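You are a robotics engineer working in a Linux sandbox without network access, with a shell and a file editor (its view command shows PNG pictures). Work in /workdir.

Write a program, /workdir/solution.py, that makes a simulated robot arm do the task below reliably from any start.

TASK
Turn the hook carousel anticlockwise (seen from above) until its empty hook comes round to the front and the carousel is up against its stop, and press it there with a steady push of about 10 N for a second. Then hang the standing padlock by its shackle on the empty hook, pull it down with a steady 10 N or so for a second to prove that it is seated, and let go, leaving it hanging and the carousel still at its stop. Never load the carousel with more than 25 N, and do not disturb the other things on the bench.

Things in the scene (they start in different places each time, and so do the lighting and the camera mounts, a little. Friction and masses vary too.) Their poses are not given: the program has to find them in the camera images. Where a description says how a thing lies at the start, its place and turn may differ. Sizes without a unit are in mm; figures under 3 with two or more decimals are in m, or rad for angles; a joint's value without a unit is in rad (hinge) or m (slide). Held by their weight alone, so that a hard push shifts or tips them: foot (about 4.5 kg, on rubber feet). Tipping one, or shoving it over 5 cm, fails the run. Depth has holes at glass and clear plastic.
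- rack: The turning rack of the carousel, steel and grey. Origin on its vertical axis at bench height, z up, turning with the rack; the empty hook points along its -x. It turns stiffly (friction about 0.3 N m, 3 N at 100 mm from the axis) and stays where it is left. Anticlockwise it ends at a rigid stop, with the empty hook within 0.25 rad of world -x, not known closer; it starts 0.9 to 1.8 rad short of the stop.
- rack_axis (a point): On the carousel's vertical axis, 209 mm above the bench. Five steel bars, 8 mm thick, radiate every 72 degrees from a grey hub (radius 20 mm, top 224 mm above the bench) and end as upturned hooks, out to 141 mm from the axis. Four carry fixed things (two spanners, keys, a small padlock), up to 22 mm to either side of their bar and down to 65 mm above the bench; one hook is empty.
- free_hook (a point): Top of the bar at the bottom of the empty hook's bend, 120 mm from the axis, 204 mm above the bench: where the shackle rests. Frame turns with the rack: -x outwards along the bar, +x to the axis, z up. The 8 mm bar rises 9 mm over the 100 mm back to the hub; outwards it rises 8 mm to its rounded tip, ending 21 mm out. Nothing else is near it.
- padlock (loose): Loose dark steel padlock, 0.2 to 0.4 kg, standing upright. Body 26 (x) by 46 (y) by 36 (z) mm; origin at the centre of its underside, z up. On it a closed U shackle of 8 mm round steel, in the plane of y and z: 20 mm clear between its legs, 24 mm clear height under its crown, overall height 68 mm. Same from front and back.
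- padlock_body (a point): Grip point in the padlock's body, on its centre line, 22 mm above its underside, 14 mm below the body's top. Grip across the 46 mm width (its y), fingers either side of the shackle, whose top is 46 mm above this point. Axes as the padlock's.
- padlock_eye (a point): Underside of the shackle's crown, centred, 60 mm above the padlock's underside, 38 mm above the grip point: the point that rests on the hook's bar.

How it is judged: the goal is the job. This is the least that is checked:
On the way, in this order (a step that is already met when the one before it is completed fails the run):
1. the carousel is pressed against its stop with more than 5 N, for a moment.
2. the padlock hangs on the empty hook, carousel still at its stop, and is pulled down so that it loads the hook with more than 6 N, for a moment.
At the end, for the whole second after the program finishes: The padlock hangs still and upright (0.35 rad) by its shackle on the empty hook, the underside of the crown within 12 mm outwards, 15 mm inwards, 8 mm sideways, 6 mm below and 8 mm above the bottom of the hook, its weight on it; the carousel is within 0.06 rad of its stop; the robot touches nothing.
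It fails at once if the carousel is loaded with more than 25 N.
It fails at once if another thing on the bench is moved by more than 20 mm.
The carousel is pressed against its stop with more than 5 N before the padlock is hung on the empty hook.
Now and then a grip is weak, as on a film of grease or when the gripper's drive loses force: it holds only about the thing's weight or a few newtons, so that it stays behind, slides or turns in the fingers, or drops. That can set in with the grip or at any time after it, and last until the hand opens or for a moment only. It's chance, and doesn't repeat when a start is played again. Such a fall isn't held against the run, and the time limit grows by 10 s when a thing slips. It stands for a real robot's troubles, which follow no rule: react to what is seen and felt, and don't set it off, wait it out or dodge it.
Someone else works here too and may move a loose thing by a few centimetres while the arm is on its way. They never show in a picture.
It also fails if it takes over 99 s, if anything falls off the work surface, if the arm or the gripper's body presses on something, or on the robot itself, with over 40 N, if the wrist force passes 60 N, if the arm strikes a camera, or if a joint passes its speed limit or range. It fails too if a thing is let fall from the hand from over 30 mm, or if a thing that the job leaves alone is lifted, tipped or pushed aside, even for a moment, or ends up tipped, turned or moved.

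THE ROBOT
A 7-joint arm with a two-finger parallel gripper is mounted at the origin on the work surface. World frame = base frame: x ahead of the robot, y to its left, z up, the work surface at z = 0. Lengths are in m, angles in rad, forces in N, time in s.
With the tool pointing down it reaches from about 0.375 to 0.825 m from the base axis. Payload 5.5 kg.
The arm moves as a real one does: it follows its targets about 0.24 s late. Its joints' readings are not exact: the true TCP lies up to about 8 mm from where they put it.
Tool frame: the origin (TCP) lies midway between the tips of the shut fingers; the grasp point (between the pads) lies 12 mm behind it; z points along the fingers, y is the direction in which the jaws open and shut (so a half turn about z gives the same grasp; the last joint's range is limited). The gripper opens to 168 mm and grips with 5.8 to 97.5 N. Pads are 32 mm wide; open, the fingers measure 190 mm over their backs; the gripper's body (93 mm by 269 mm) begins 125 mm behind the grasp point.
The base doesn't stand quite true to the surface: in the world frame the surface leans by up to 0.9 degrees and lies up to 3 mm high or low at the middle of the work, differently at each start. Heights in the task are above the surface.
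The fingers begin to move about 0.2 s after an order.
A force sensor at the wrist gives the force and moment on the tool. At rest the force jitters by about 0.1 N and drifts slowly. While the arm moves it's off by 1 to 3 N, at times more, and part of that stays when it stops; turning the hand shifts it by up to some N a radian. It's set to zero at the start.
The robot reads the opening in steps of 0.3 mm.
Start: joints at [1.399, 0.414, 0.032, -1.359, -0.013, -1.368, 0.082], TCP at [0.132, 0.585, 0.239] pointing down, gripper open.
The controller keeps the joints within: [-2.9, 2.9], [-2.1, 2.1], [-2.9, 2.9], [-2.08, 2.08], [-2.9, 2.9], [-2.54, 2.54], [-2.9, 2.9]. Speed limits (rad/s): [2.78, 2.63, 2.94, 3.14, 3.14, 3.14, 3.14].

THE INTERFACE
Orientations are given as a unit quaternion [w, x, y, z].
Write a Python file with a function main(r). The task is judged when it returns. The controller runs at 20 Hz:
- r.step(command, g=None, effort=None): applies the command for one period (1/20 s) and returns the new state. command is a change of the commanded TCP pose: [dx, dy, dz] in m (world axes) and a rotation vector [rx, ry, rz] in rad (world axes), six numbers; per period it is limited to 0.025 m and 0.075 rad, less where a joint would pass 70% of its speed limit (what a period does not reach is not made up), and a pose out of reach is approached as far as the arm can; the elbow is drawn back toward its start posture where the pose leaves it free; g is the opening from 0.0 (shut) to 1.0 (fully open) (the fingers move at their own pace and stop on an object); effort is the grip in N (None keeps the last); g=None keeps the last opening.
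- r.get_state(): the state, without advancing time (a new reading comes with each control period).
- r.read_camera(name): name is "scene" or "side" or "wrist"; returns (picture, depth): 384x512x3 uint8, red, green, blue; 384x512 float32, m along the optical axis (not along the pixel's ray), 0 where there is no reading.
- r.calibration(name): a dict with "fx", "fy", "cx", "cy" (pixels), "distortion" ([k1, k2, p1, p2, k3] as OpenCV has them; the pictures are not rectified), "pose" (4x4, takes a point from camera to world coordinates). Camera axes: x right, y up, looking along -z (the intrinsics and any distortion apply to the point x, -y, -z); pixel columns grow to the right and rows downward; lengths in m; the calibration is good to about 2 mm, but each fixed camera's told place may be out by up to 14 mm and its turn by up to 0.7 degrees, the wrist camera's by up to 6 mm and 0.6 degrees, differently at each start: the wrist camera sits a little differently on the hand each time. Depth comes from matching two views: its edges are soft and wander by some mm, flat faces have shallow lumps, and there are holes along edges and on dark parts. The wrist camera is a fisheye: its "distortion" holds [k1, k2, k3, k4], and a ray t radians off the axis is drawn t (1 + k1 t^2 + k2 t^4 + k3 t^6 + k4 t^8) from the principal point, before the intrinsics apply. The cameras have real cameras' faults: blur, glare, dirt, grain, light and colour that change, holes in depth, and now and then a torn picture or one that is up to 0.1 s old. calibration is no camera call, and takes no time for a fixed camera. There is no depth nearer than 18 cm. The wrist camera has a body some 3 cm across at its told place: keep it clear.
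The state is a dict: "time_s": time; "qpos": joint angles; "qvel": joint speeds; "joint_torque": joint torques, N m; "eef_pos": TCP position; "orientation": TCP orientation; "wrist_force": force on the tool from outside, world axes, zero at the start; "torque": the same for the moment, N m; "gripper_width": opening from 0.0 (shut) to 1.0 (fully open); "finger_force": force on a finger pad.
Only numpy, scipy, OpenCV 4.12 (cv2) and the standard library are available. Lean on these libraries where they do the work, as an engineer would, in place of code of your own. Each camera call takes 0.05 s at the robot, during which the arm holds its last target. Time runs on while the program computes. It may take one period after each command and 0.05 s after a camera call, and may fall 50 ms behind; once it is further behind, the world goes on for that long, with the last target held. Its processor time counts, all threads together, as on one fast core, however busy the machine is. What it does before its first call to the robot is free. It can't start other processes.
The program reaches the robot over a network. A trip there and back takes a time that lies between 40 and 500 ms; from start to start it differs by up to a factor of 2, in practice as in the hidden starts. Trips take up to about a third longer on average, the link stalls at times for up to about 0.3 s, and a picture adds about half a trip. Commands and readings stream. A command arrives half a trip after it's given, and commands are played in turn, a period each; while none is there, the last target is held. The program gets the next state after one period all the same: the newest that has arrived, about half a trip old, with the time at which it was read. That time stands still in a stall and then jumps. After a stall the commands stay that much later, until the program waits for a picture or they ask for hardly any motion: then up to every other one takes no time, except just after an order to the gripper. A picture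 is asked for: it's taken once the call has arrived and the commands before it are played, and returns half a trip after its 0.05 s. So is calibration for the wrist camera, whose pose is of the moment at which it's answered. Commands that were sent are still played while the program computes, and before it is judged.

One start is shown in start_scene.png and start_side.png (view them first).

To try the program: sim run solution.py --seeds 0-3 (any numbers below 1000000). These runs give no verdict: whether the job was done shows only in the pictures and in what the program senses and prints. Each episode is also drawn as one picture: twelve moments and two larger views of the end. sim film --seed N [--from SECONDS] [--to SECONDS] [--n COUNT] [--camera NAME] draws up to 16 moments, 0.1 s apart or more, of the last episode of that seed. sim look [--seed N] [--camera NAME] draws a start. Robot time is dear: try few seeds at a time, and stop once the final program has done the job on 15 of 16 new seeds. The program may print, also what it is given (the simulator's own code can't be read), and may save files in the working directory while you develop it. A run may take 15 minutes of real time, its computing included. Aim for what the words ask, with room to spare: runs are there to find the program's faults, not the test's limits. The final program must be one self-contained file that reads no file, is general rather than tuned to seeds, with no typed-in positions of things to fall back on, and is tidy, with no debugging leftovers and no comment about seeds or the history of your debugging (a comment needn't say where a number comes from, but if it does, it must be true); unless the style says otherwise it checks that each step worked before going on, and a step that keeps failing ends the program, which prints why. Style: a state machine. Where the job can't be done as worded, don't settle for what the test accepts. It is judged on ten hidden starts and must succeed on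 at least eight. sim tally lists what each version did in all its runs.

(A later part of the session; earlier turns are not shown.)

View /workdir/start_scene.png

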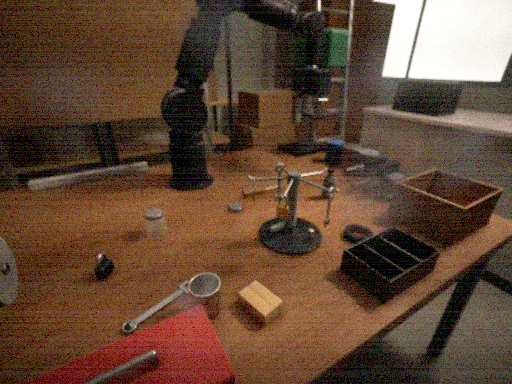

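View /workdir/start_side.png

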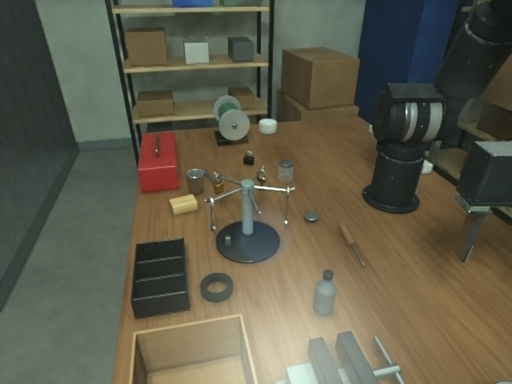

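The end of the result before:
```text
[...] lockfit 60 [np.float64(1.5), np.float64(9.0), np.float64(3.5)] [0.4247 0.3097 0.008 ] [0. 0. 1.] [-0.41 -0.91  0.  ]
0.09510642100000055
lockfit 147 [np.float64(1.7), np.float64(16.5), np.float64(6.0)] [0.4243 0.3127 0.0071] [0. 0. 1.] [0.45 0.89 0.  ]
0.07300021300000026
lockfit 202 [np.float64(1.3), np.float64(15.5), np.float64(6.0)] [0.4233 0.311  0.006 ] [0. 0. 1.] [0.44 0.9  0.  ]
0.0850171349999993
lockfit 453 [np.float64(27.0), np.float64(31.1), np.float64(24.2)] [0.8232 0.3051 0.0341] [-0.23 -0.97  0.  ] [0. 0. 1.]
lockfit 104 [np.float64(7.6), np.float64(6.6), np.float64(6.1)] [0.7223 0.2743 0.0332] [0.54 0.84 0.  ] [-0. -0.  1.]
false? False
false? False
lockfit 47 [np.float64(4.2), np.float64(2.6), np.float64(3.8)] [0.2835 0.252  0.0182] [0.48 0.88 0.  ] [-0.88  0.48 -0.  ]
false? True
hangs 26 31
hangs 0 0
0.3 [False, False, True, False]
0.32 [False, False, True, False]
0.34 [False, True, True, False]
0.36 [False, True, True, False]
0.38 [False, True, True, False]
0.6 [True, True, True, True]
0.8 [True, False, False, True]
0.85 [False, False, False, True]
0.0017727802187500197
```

```bash
cd /workdir; python3 - <<'E'
s=open('solution.py').read()
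def sub(a,b):
    global s
    assert s.count(a)==1,(a,s.count(a));s=s.replace(a,b)
sub("return foot | (radii < 0.06) |","return foot | (radii < 0.085) |")
sub("        if misfit < 4:\n","        if misfit < 3.5:\n")
sub('''        for seen in (view, *self.fixed_views):
            self.candidates += find_lock_candidates(seen, rack, self.postures)
''','''        self.candidates = [c for seen in (view, *self.fixed_views)
                           for c in find_lock_candidates(seen, rack, self.postures)
                           if np.linalg.norm(c[1:] - self.hub_guess) > TIP_RADIUS]
''')
sub("def fit_resting_lock(view, rack, guess):","def fit_resting_lock(view, rack, guess, postures):")
sub("        for posture in POSTURES:\n","        for posture in postures:\n")
sub("if error < 0.0045:","if error < 0.0035:")
sub("fit_resting_lock(view, self.rack, spot)","fit_resting_lock(view, self.rack, spot, self.postures)")
sub('''        planned, self.lock = self.lock, fit_resting_lock(self.wrist.view(), self.rack, self.lock[:3, 3])
''','''        planned = self.lock
        self.lock = fit_resting_lock(self.wrist.view(), self.rack, planned[:3, 3], self.postures)
''')
sub('''        self.postures = POSTURES
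        found = find_lock_candidates(self.look_down_at(lost_at), self.rack, self.postures)
        self.candidates = [(misfit + 10 * np.linalg.norm(lost_at[:2] - [x, y]), x, y) for misfit, x, y in found]
''','''        self.postures, self.candidates, before = POSTURES, [], self.clutter[:, :2]
        for misfit, *spot in find_lock_candidates(self.look_down_at(lost_at), self.rack, self.postures):
            was_there = np.sum(np.linalg.norm(before - spot, axis=1) < 0.012) > 2
            self.candidates.append((misfit + 5 * np.linalg.norm(lost_at[:2] - spot) + 2 * was_there, *spot))
''')
open('solution.py','w').write(s)
E
sim run rec.py --seeds 8-11
```

```text
seed 8: ran (58.98 s)
  peaks (forces smoothed over 0.04 s; joint_speed as a share of its limit): {'wrist_N': 14.68, 'joint_speed': 0.41}
  printed:
    /workdir/data/r_220886_302.pkl
      0.0 s  calibrate
      0.0 s  locate_carousel
      0.0 s  find_empty_hook
    rack [ 0.7044 -0.0333  0.0019] [6.033 1.007 2.263 3.52  4.777] [51 73  0 28 46] [ True  True  True  True  True]
      5.7 s  straddle_bar
     10.0 s  turn_to_stop
     16.1 s  press_stop
             pressed with 10.1 N
     21.4 s  check_stop
    rack [ 0.7039 -0.033   0.0026] [5.795 0.769 2.025 3.282 4.539] [50 63 58  0 54] [ True  True  True  True  True]
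    hangs 0 0
    [[0.504, 0.408, -0.248], [2.068, 0.384, -0.253], [2.414, 0.718, -0.174], [3.048, 0.801, -0.249], [3.423, 0.428, 0.532]]
     23.0 s  find_padlock
    lockfit 92 [np.float64(1.8)] [ 0.3993 -0.2499  0.0031] [0. 0. 1.] [ 0.84 -0.54  0.  ]
     25.1 s  grasp_padlock
    grasp [1.   1.01 0.  ] True 0.03564926582327093
    lockfit 191 [np.float64(1.0)] [ 0.399  -0.2487  0.002 ] [0. 0. 1.] [-0.88  0.48  0.  ]
     31.7 s  lift_padlock
    held 355 [ 0.    -0.024 -0.   ] [ 0.0011 -0.0227 -0.0179] 0.9
     33.5 s  carry_padlock
     35.8 s  aim_at_hook
    rack [ 0.7037 -0.0326  0.0026] [5.796 0.769 2.026 3.282 4.539] [53 72 56  0 57] [ True  True  True  True  True]
    held 329 [ 0.0011 -0.0227 -0.0179] [ 0.0011 -0.0229 -0.0164] 0.95
     37.1 s  thread_shackle
     45.5 s  pull_padlock
    seat at -0.0003
             pulled with 9.5 N [-0.96076012  0.26667971 12.11571106]
     52.4 s  release_padlock
     54.2 s  check_result
    rack [ 0.7039 -0.0332  0.0024] [5.794 0.768 2.024 3.281 4.538] [44 65 53 91 60] [ True  True  True  True  True]
    hangs 27 31
    Done: the padlock hangs on the empty hook, with the carousel at its stop.
seed 9: ran (78.98 s, 0.05 s of it while the program computed)
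  peaks (forces smoothed over 0.04 s; joint_speed as a share of its limit): {'wrist_N': 12.94, 'joint_speed': 0.34}
  printed:
    /workdir/data/r_220885_211.pkl
      0.0 s  calibrate
      0.0 s  locate_carousel
      0.0 s  find_empty_hook
    rack [0.519  0.0958 0.0056] [5.897 0.871 2.127 3.384 4.641] [62 84  0 26 46] [ True  True  True  True  True]
      4.9 s  straddle_bar
      9.2 s  turn_to_stop
     15.7 s  press_stop
    rack [0.5193 0.0951 0.0053] [5.805 0.779 2.035 3.292 4.549] [37 65 52  0 73] [ True  True  True  True  True]
             failed: no steady push on the stop
     27.3 s  straddle_bar
     30.5 s  turn_to_stop
     31.5 s  press_stop
             pressed with 9.7 N
     37.8 s  check_stop
    rack [0.5185 0.0948 0.0059] [5.805 0.778 2.035 3.292 4.548] [45 71 58  0 61] [ True  True  True  True  True]
    hangs 0 0
    [[0.878, 0.527, -0.279], [1.069, 0.531, -0.284], [1.482, 0.52, -0.287]]
     39.4 s  find_padlock
    lockfit 83 [np.float64(2.0)] [ 0.5308 -0.2966  0.0065] [0. 0. 1.] [ 0.97 -0.26  0.  ]
     42.4 s  grasp_padlock
    grasp [ 1.   -1.84  0.16] True 0.04439410560411579
    lockfit 215 [np.float64(1.1)] [ 0.5275 -0.295   0.0037] [0. 0. 1.] [-0.96  0.28  0.  ]
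     49.0 s  lift_padlock
    held 431 [-0.0019 -0.0239  0.1571] [-0.0019 -0.0216  0.1488] 0.98
     50.9 s  carry_padlock
     54.4 s  aim_at_hook
    rack [0.5189 0.0946 0.0061] [5.807 0.78  2.037 3.293 4.55 ] [53 70 62  0 67] [ True  True  True  True  True]
    held 409 [-0.0019 -0.0216  0.1488] [-0.0008 -0.019   0.1575] 0.95
     55.7 s  thread_shackle
     63.9 s  pull_padlock
    seat at -0.0025
             pulled with 10.4 N [-1.27260121  0.1167621  14.49869145]
     72.4 s  release_padlock
     74.1 s  check_result
    rack [0.519  0.0948 0.0056] [5.805 0.778 2.035 3.292 4.548] [44 64 59 86 66] [ True  True  True  True  True]
    hangs 25 33
    Done: the padlock hangs on the empty hook, with the carousel at its stop.
seed 10: ran (60.87 s, 0.07 s of it while the program computed)
  peaks (forces smoothed over 0.04 s; joint_speed as a share of its limit): {'wrist_N': 14.07, 'joint_speed': 0.36}
  printed:
    /workdir/data/r_220885_318.pkl
      0.0 s  calibrate
      0.0 s  locate_carousel
      0.0 s  find_empty_hook
    rack [ 0.6432 -0.0496  0.0037] [0.374 1.631 2.888 4.144 5.401] [44  0 25 36 64] [ True  True  True  True  True]
      5.8 s  straddle_bar
     10.7 s  turn_to_stop
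     15.4 s  press_stop
             pressed with 10.1 N
     21.0 s  check_stop
    rack [ 0.6439 -0.0491  0.0038] [0.456 1.712 2.969 4.226 5.482] [69 66  0 59 45] [ True  True  True  True  True]
    hangs 0 0
    [[0.68, 0.473, 0.398], [0.857, 0.469, 0.389], [1.14, 0.464, 0.417], [1.561, 0.473, 0.407], [1.96, 0.356, 0.224]]
     22.5 s  find_padlock
    lockfit 85 [np.float64(1.9)] [0.4687 0.4023 0.0065] [0. 0. 1.] [0.39 0.92 0.  ]
     25.5 s  grasp_padlock
    grasp [ 1.  -0.4  0. ] True 0.05965284743350644
    lockfit 184 [np.float64(1.1)] [0.4667 0.4014 0.006 ] [0. 0. 1.] [0.39 0.92 0.  ]
     32.0 s  lift_padlock
    held 307 [ 0.    -0.024 -0.   ] [-0.0001 -0.0232 -0.0399] 0.95
     34.0 s  carry_padlock
     37.5 s  aim_at_hook
    rack [ 0.644  -0.0494  0.0045] [0.457 1.714 2.971 4.227 5.484] [69 56  0 61 52] [ True  True  True  True  True]
    held 300 [-0.0001 -0.0232 -0.0399] [ 0.0003 -0.0232 -0.0266] 0.98
     38.8 s  thread_shackle
     47.0 s  pull_padlock
    seat at -0.0006
             pulled with 10.5 N [-2.76728352  0.60381137 14.22822049]
     54.2 s  release_padlock
     55.9 s  check_result
    rack [ 0.6439 -0.0489  0.0038] [0.456 1.713 2.969 4.226 5.483] [60 61 90 58 38] [ True  True  True  True  True]
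    hangs 23 37
    Done: the padlock hangs on the empty hook, with the carousel at its stop.
seed 11: ran (67.08 s, 0.21 s of it while the program computed)
  peaks (forces smoothed over 0.04 s; joint_speed as a share of its limit): {'wrist_N': 11.3, 'joint_speed': 0.34}
  printed:
    /workdir/data/r_220886_188.pkl
      0.0 s  calibrate
      0.0 s  locate_carousel
      0.0 s  find_empty_hook
    rack [ 5.657e-01  1.101e-01 -1.000e-04] [6.267 1.241 2.498 3.754 5.011] [41  0 42 16 66] [ True  True  True  True  True]
      5.0 s  straddle_bar
     10.5 s  turn_to_stop
     15.3 s  press_stop
             pressed with 9.5 N
     21.5 s  check_stop
    rack [5.655e-01 1.091e-01 1.000e-04] [0.412 1.668 2.925 4.182 5.438] [61 52  0 58 39] [ True  True  True  True  True]
    hangs 0 0
    [[2.033, -0.248, -0.157], [2.062, 0.464, -0.449], [2.141, 0.437, -0.468], [2.477, 0.807, 0.253], [2.852, 0.81, 0.171]]
     22.9 s  find_padlock
    lockfit 82 [np.float64(1.7)] [ 4.443e-01 -4.617e-01  4.000e-04] [0. 0. 1.] [-0.63 -0.78  0.  ]
     31.9 s  grasp_padlock
    grasp [ 1.   -0.68  0.  ] True 0.013990336289002196
    lockfit 196 [np.float64(1.1)] [ 4.450e-01 -4.615e-01  2.000e-04] [0. 0. 1.] [-0.64 -0.77  0.  ]
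     37.1 s  lift_padlock
    held 363 [ 0.    -0.024 -0.   ] [ 0.0008 -0.0239 -0.0002] 0.96
     39.2 s  carry_padlock
     43.9 s  aim_at_hook
    rack [5.654e-01 1.095e-01 2.000e-04] [0.412 1.668 2.925 4.181 5.438] [70 55  0 54 42] [ True  True  True  True  True]
    held 357 [ 0.0008 -0.0239 -0.0002] [ 0.0009 -0.0241  0.0001] 0.96
     44.9 s  thread_shackle
     53.2 s  pull_padlock
    seat at -0.0003
             pulled with 10.1 N [-1.95403346 -0.09708121 13.17980138]
     60.2 s  release_padlock
     62.0 s  check_result
    rack [ 5.651e-01  1.089e-01 -1.000e-04] [0.413 1.67  2.927 4.183 5.44 ] [66 47 81 52 43] [ True  True  True  True  True]
    hangs 29 32
    Done: the padlock hangs on the empty hook, with the carousel at its stop.
seed 8 drawn, picture: /workdir/pics/film_15_8.png
seed 9 drawn, picture: /workdir/pics/film_15_9.png
seed 10 drawn, picture: /workdir/pics/film_15_10.png
seed 11 drawn, picture: /workdir/pics/film_15_11.png
4 run
```

```bash
cd /workdir; python3 plot.py data/r_220885_211.pkl:13:39 data/r_220885_211.pkl:47:74 data/r_220886_188.pkl:9:23 data/r_220885_318.pkl:9:23; python3 - <<'E'
from plot import *
o=load('data/r_220885_211.pkl');t=o['time_s'];k=(t>49)&(t<72);print(o['finger_force'][k][::10].round(0))
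k=(t>15)&(t<25);print(np.c_[t[k],o['gripper_width'][k]*168,2*o['finger_force'][k],[ (l[1] or 0)*168 for l,kk in zip(o['log'],k) if kk]][::4].round(2))
E
```

View /workdir/m.png

```text
[70. 70. 70. 70. 70. 70. 70. 70. 70. 70. 70. 70. 70. 70. 70. 70. 70. 70.
 70. 70. 70. 70. 70. 70. 70. 70. 70. 70. 70. 70. 70. 70. 70. 70. 70. 70.
 70. 70. 70. 70. 70. 70. 70. 70. 70.]
[[15.01 33.98  2.91  0.  ]
 [15.21 33.98  2.83  0.  ]
 [15.41 33.98  2.72  0.  ]
 [15.61 33.98  8.81  0.  ]
 [15.81 33.98  9.21  0.  ]
 [16.01 39.64  0.    0.  ]
 [16.21 44.04  0.    0.  ]
 [16.41 44.04  0.    0.  ]
 [16.61 44.04  0.   42.44]
 [16.81 43.41  0.   40.84]
 [17.01 41.84  0.   39.24]
 [17.21 40.27  0.   37.64]
 [17.41 38.7   0.   36.04]
 [17.61 36.81  0.   34.44]
 [17.81 35.24  0.   32.84]
 [18.01 33.66  0.   31.24]
 [18.21 32.09  0.   29.64]
 [18.41 30.52  3.91 28.06]
 [18.61 29.26 11.59 29.28]
 [18.81 28.94 11.6  29.54]
 [19.01 29.57  6.76 29.57]
 [19.21 29.57  4.39 28.95]
 [19.41 29.57  7.35 28.12]
 [19.61 28.94 11.6  28.69]
 [19.81 28.94 11.6  28.95]
 [20.01 28.94 11.6  29.2 ]
 [20.21 29.26 10.07 29.42]
 [20.41 29.26  7.48 29.33]
 [20.61 29.57  9.56 29.09]
 [20.81 29.26 11.61 29.31]
 [21.01 29.26 11.43 29.56]
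 [21.21 29.57  9.55 29.72]
 [21.41 29.89  7.14 29.55]
 [21.61 29.89  9.52 29.09]
 [21.81 29.57 11.58 29.33]
 [22.01 29.57 11.6  29.58]
 [22.21 29.57 10.12 29.83]
 [22.41 29.89  6.8  29.69]
 [22.61 29.89  8.4  29.16]
 [22.81 29.57 11.62 29.28]
 [23.01 29.57 11.6  29.53]
 [23.21 29.57 11.6  29.78]
 [23.41 29.89 10.23 30.01]
 [23.61 29.89  7.64 29.94]
 [23.81 30.2   6.38 29.49]
 [24.01 29.89  8.96 28.98]
 [24.21 29.57 11.61 29.37]
 [24.41 29.57 11.6  29.63]
 [24.61 29.57 11.32  0.  ]
 [24.81 41.21  0.    0.  ]]
```

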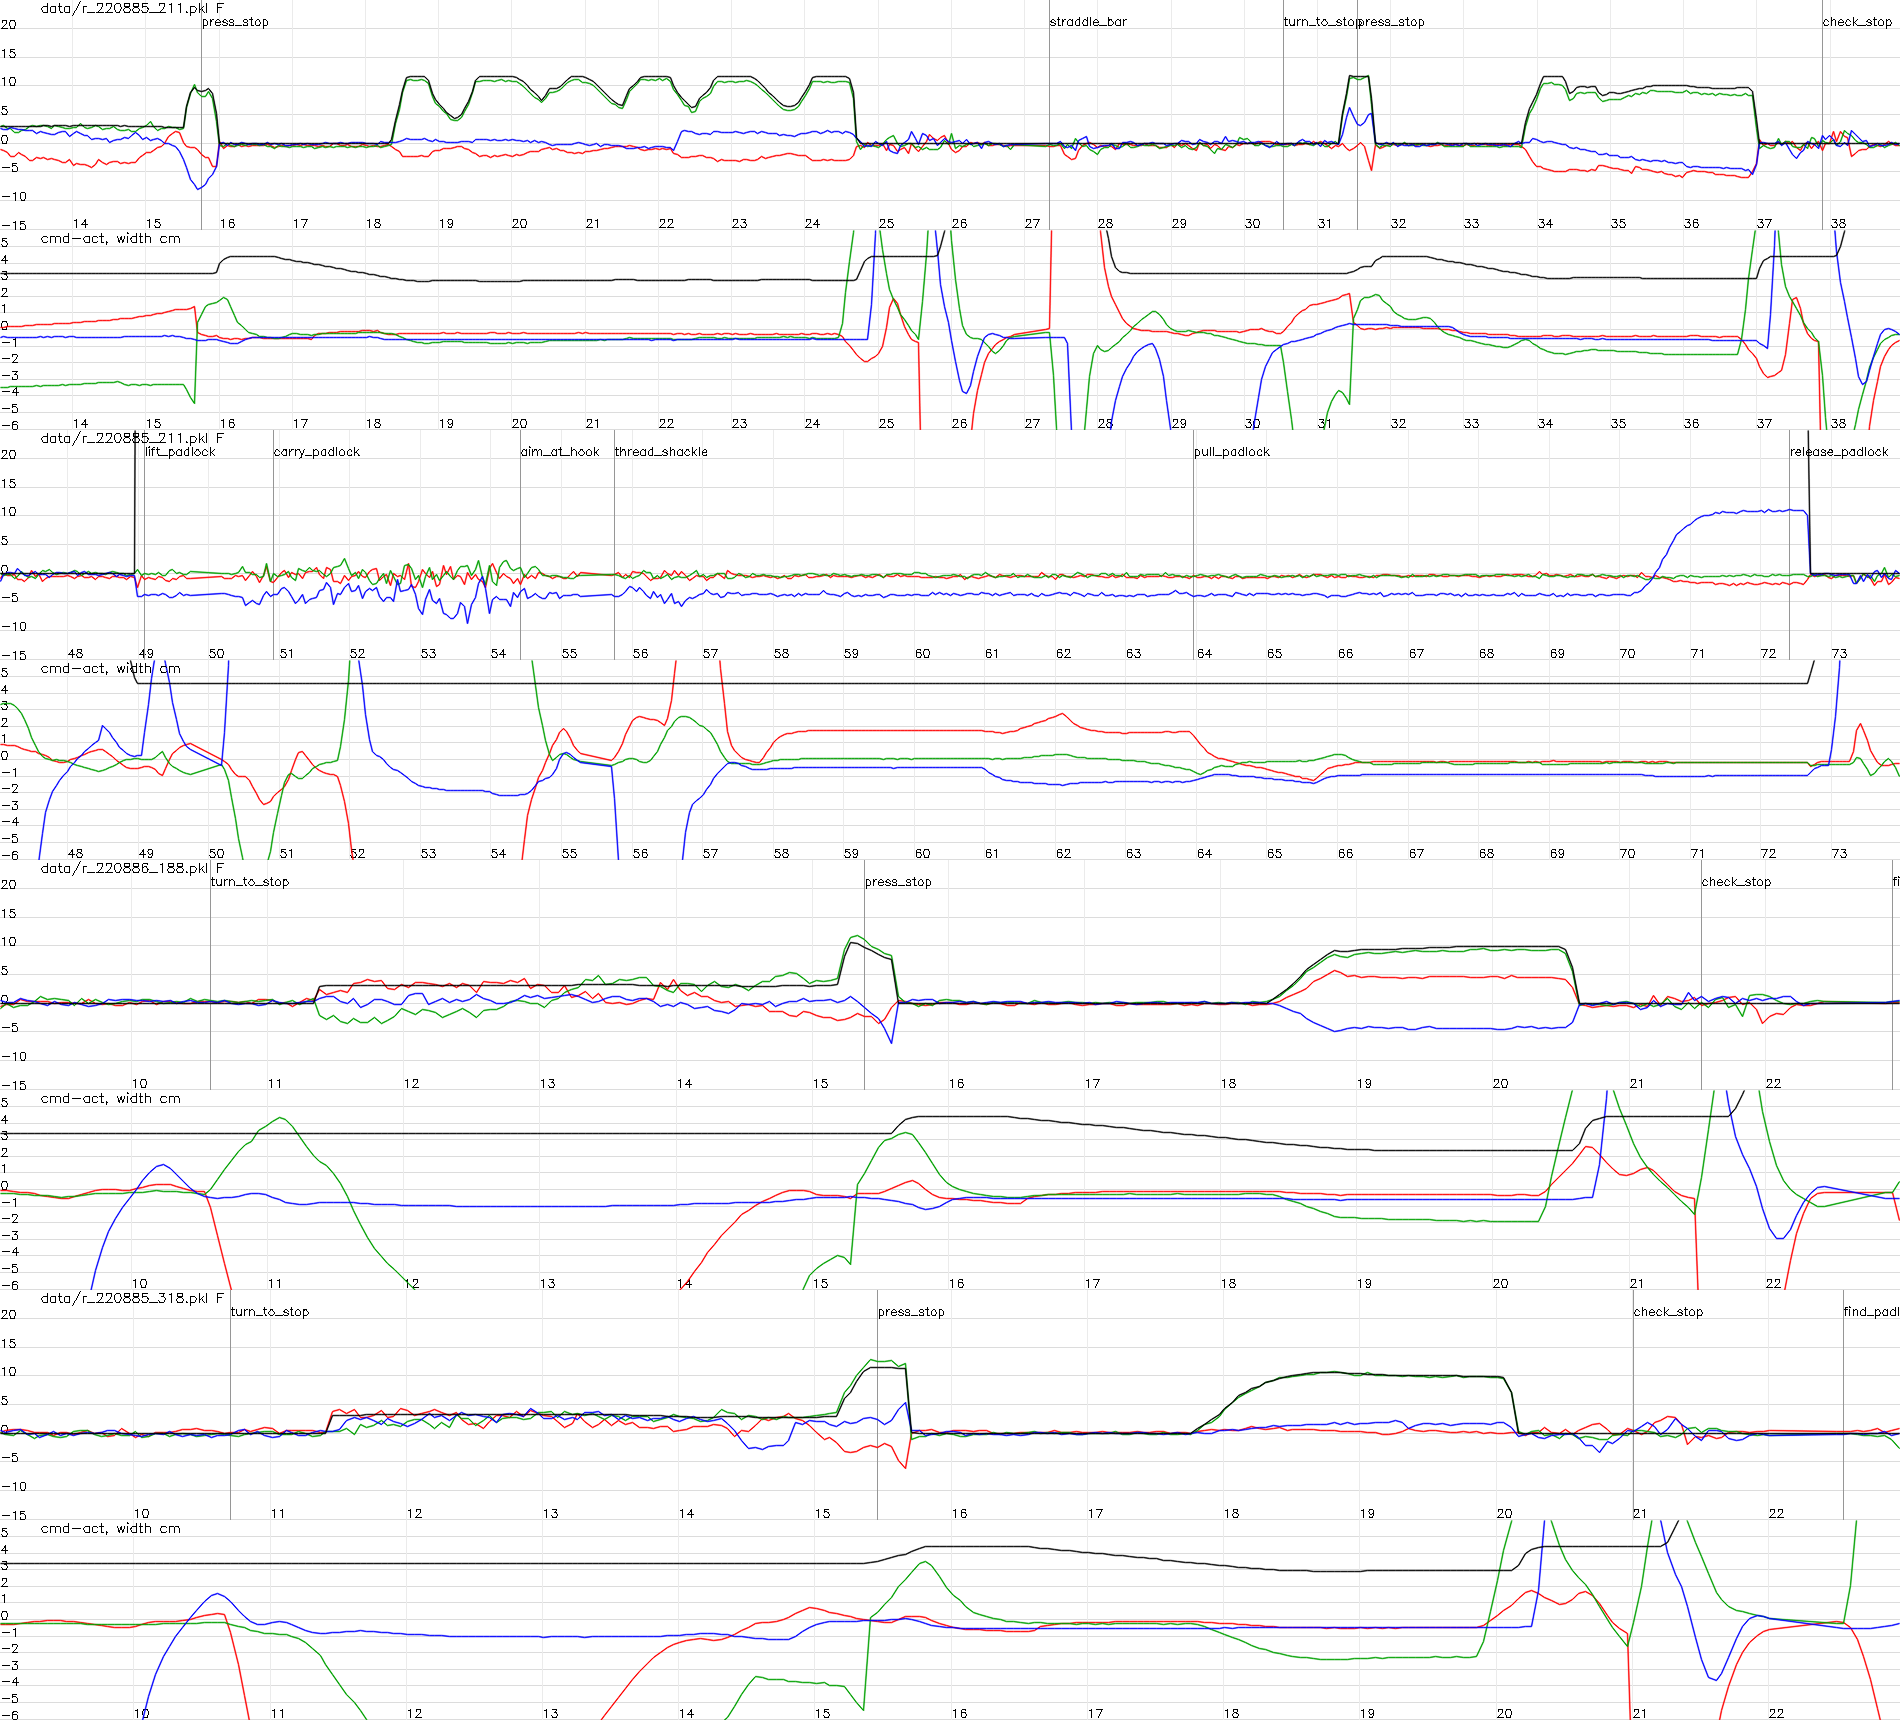

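```bash
cd /workdir; cat > off4.py <<'E'
from off2 import *
import glob,solution as S
S.print=lambda *a:None
for f in sorted(glob.glob('data/r_2208*.pkl')):
    o=load(f);print('==',f)
    for i,k,s in o['marks']:
        if s.startswith('held'):
            for kk in(k-2,k-1):
                v,H=view(o,kk);v.hand=H
                h=fit_held_lock(v,Hold(1,0,-.023,.05));rk=fit_rack(v,np.array([float(x) for x in [m for m in o['marks'] if m[2].startswith('rack')][0][2].split('[')[1].split()[:2]]))
                print(np.round([h.x*1000,h.z*1000,h.pitch],2),'eye',(apply(h.pose,.06*UP)*1000).round(1),(rk.base*1000).round(1) if rk else None,(rk.point(np.pi,.12,.204)*1000).round(1) if rk else '')
        if s.startswith('seat'): print(s)
E
python3 off4.py
```

```text
== data/r_220885_211.pkl
[ -1.8  -21.65   0.15] eye [ -5.4  -0.  -45.4] None 
[ -1.92 -21.59   0.15] eye [ -5.5  -0.  -45.3] None 
[ -0.89 -18.95   0.16] eye [ -4.7  -0.  -42.7] [519.1  94.5   6.4] [399.1  94.5 209.6]
[ -0.83 -18.94   0.16] eye [ -4.6  -0.  -42.6] [518.7  94.5   6.1] [398.7  94.5 209.2]
seat at -0.0025
== data/r_220885_318.pkl
[  0.22 -23.36  -0.03] eye [  1.   -0.  -47.3] None 
[ -0.13 -23.23  -0.04] eye [  0.8  -0.  -47.2] None 
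[  0.21 -23.33  -0.03] eye [  0.9  -0.  -47.3] [644.  -49.6   4.6] [524.  -49.6 208.4]
[  0.33 -23.24  -0.03] eye [  1.   -0.  -47.2] [643.8 -49.4   4.4] [523.8 -49.4 208.3]
seat at -0.0006
== data/r_220886_188.pkl
[ 9.800e-01 -2.381e+01 -1.000e-02] eye [  1.2  -0.  -47.8] None 
[  0.78 -23.93   0.  ] eye [  0.8  -0.  -47.9] None 
[  1.05 -24.16   0.  ] eye [  1.   -0.  -48.2] [5.652e+02 1.097e+02 2.000e-01] [445.2 109.7 202.6]
[  0.87 -24.05   0.  ] eye [  0.9  -0.  -48. ] [5.653e+02 1.095e+02 2.000e-01] [445.3 109.5 202.7]
seat at -0.0003
== data/r_220886_302.pkl
[  1.02 -22.49  -0.03] eye [  1.7  -0.  -46.5] None 
[ 1.160e+00 -2.274e+01 -2.000e-02] eye [  1.6  -0.  -46.7] None 
[  0.64 -23.04  -0.03] eye [  1.4  -0.  -47. ] [703.7 -32.4   2.3] [583.7 -32.4 205.8]
[ 1.110e+00 -2.285e+01 -2.000e-02] eye [  1.5  -0.  -46.8] [703.7 -32.9   2.6] [583.7 -32.9 206.1]
seat at -0.0003
```

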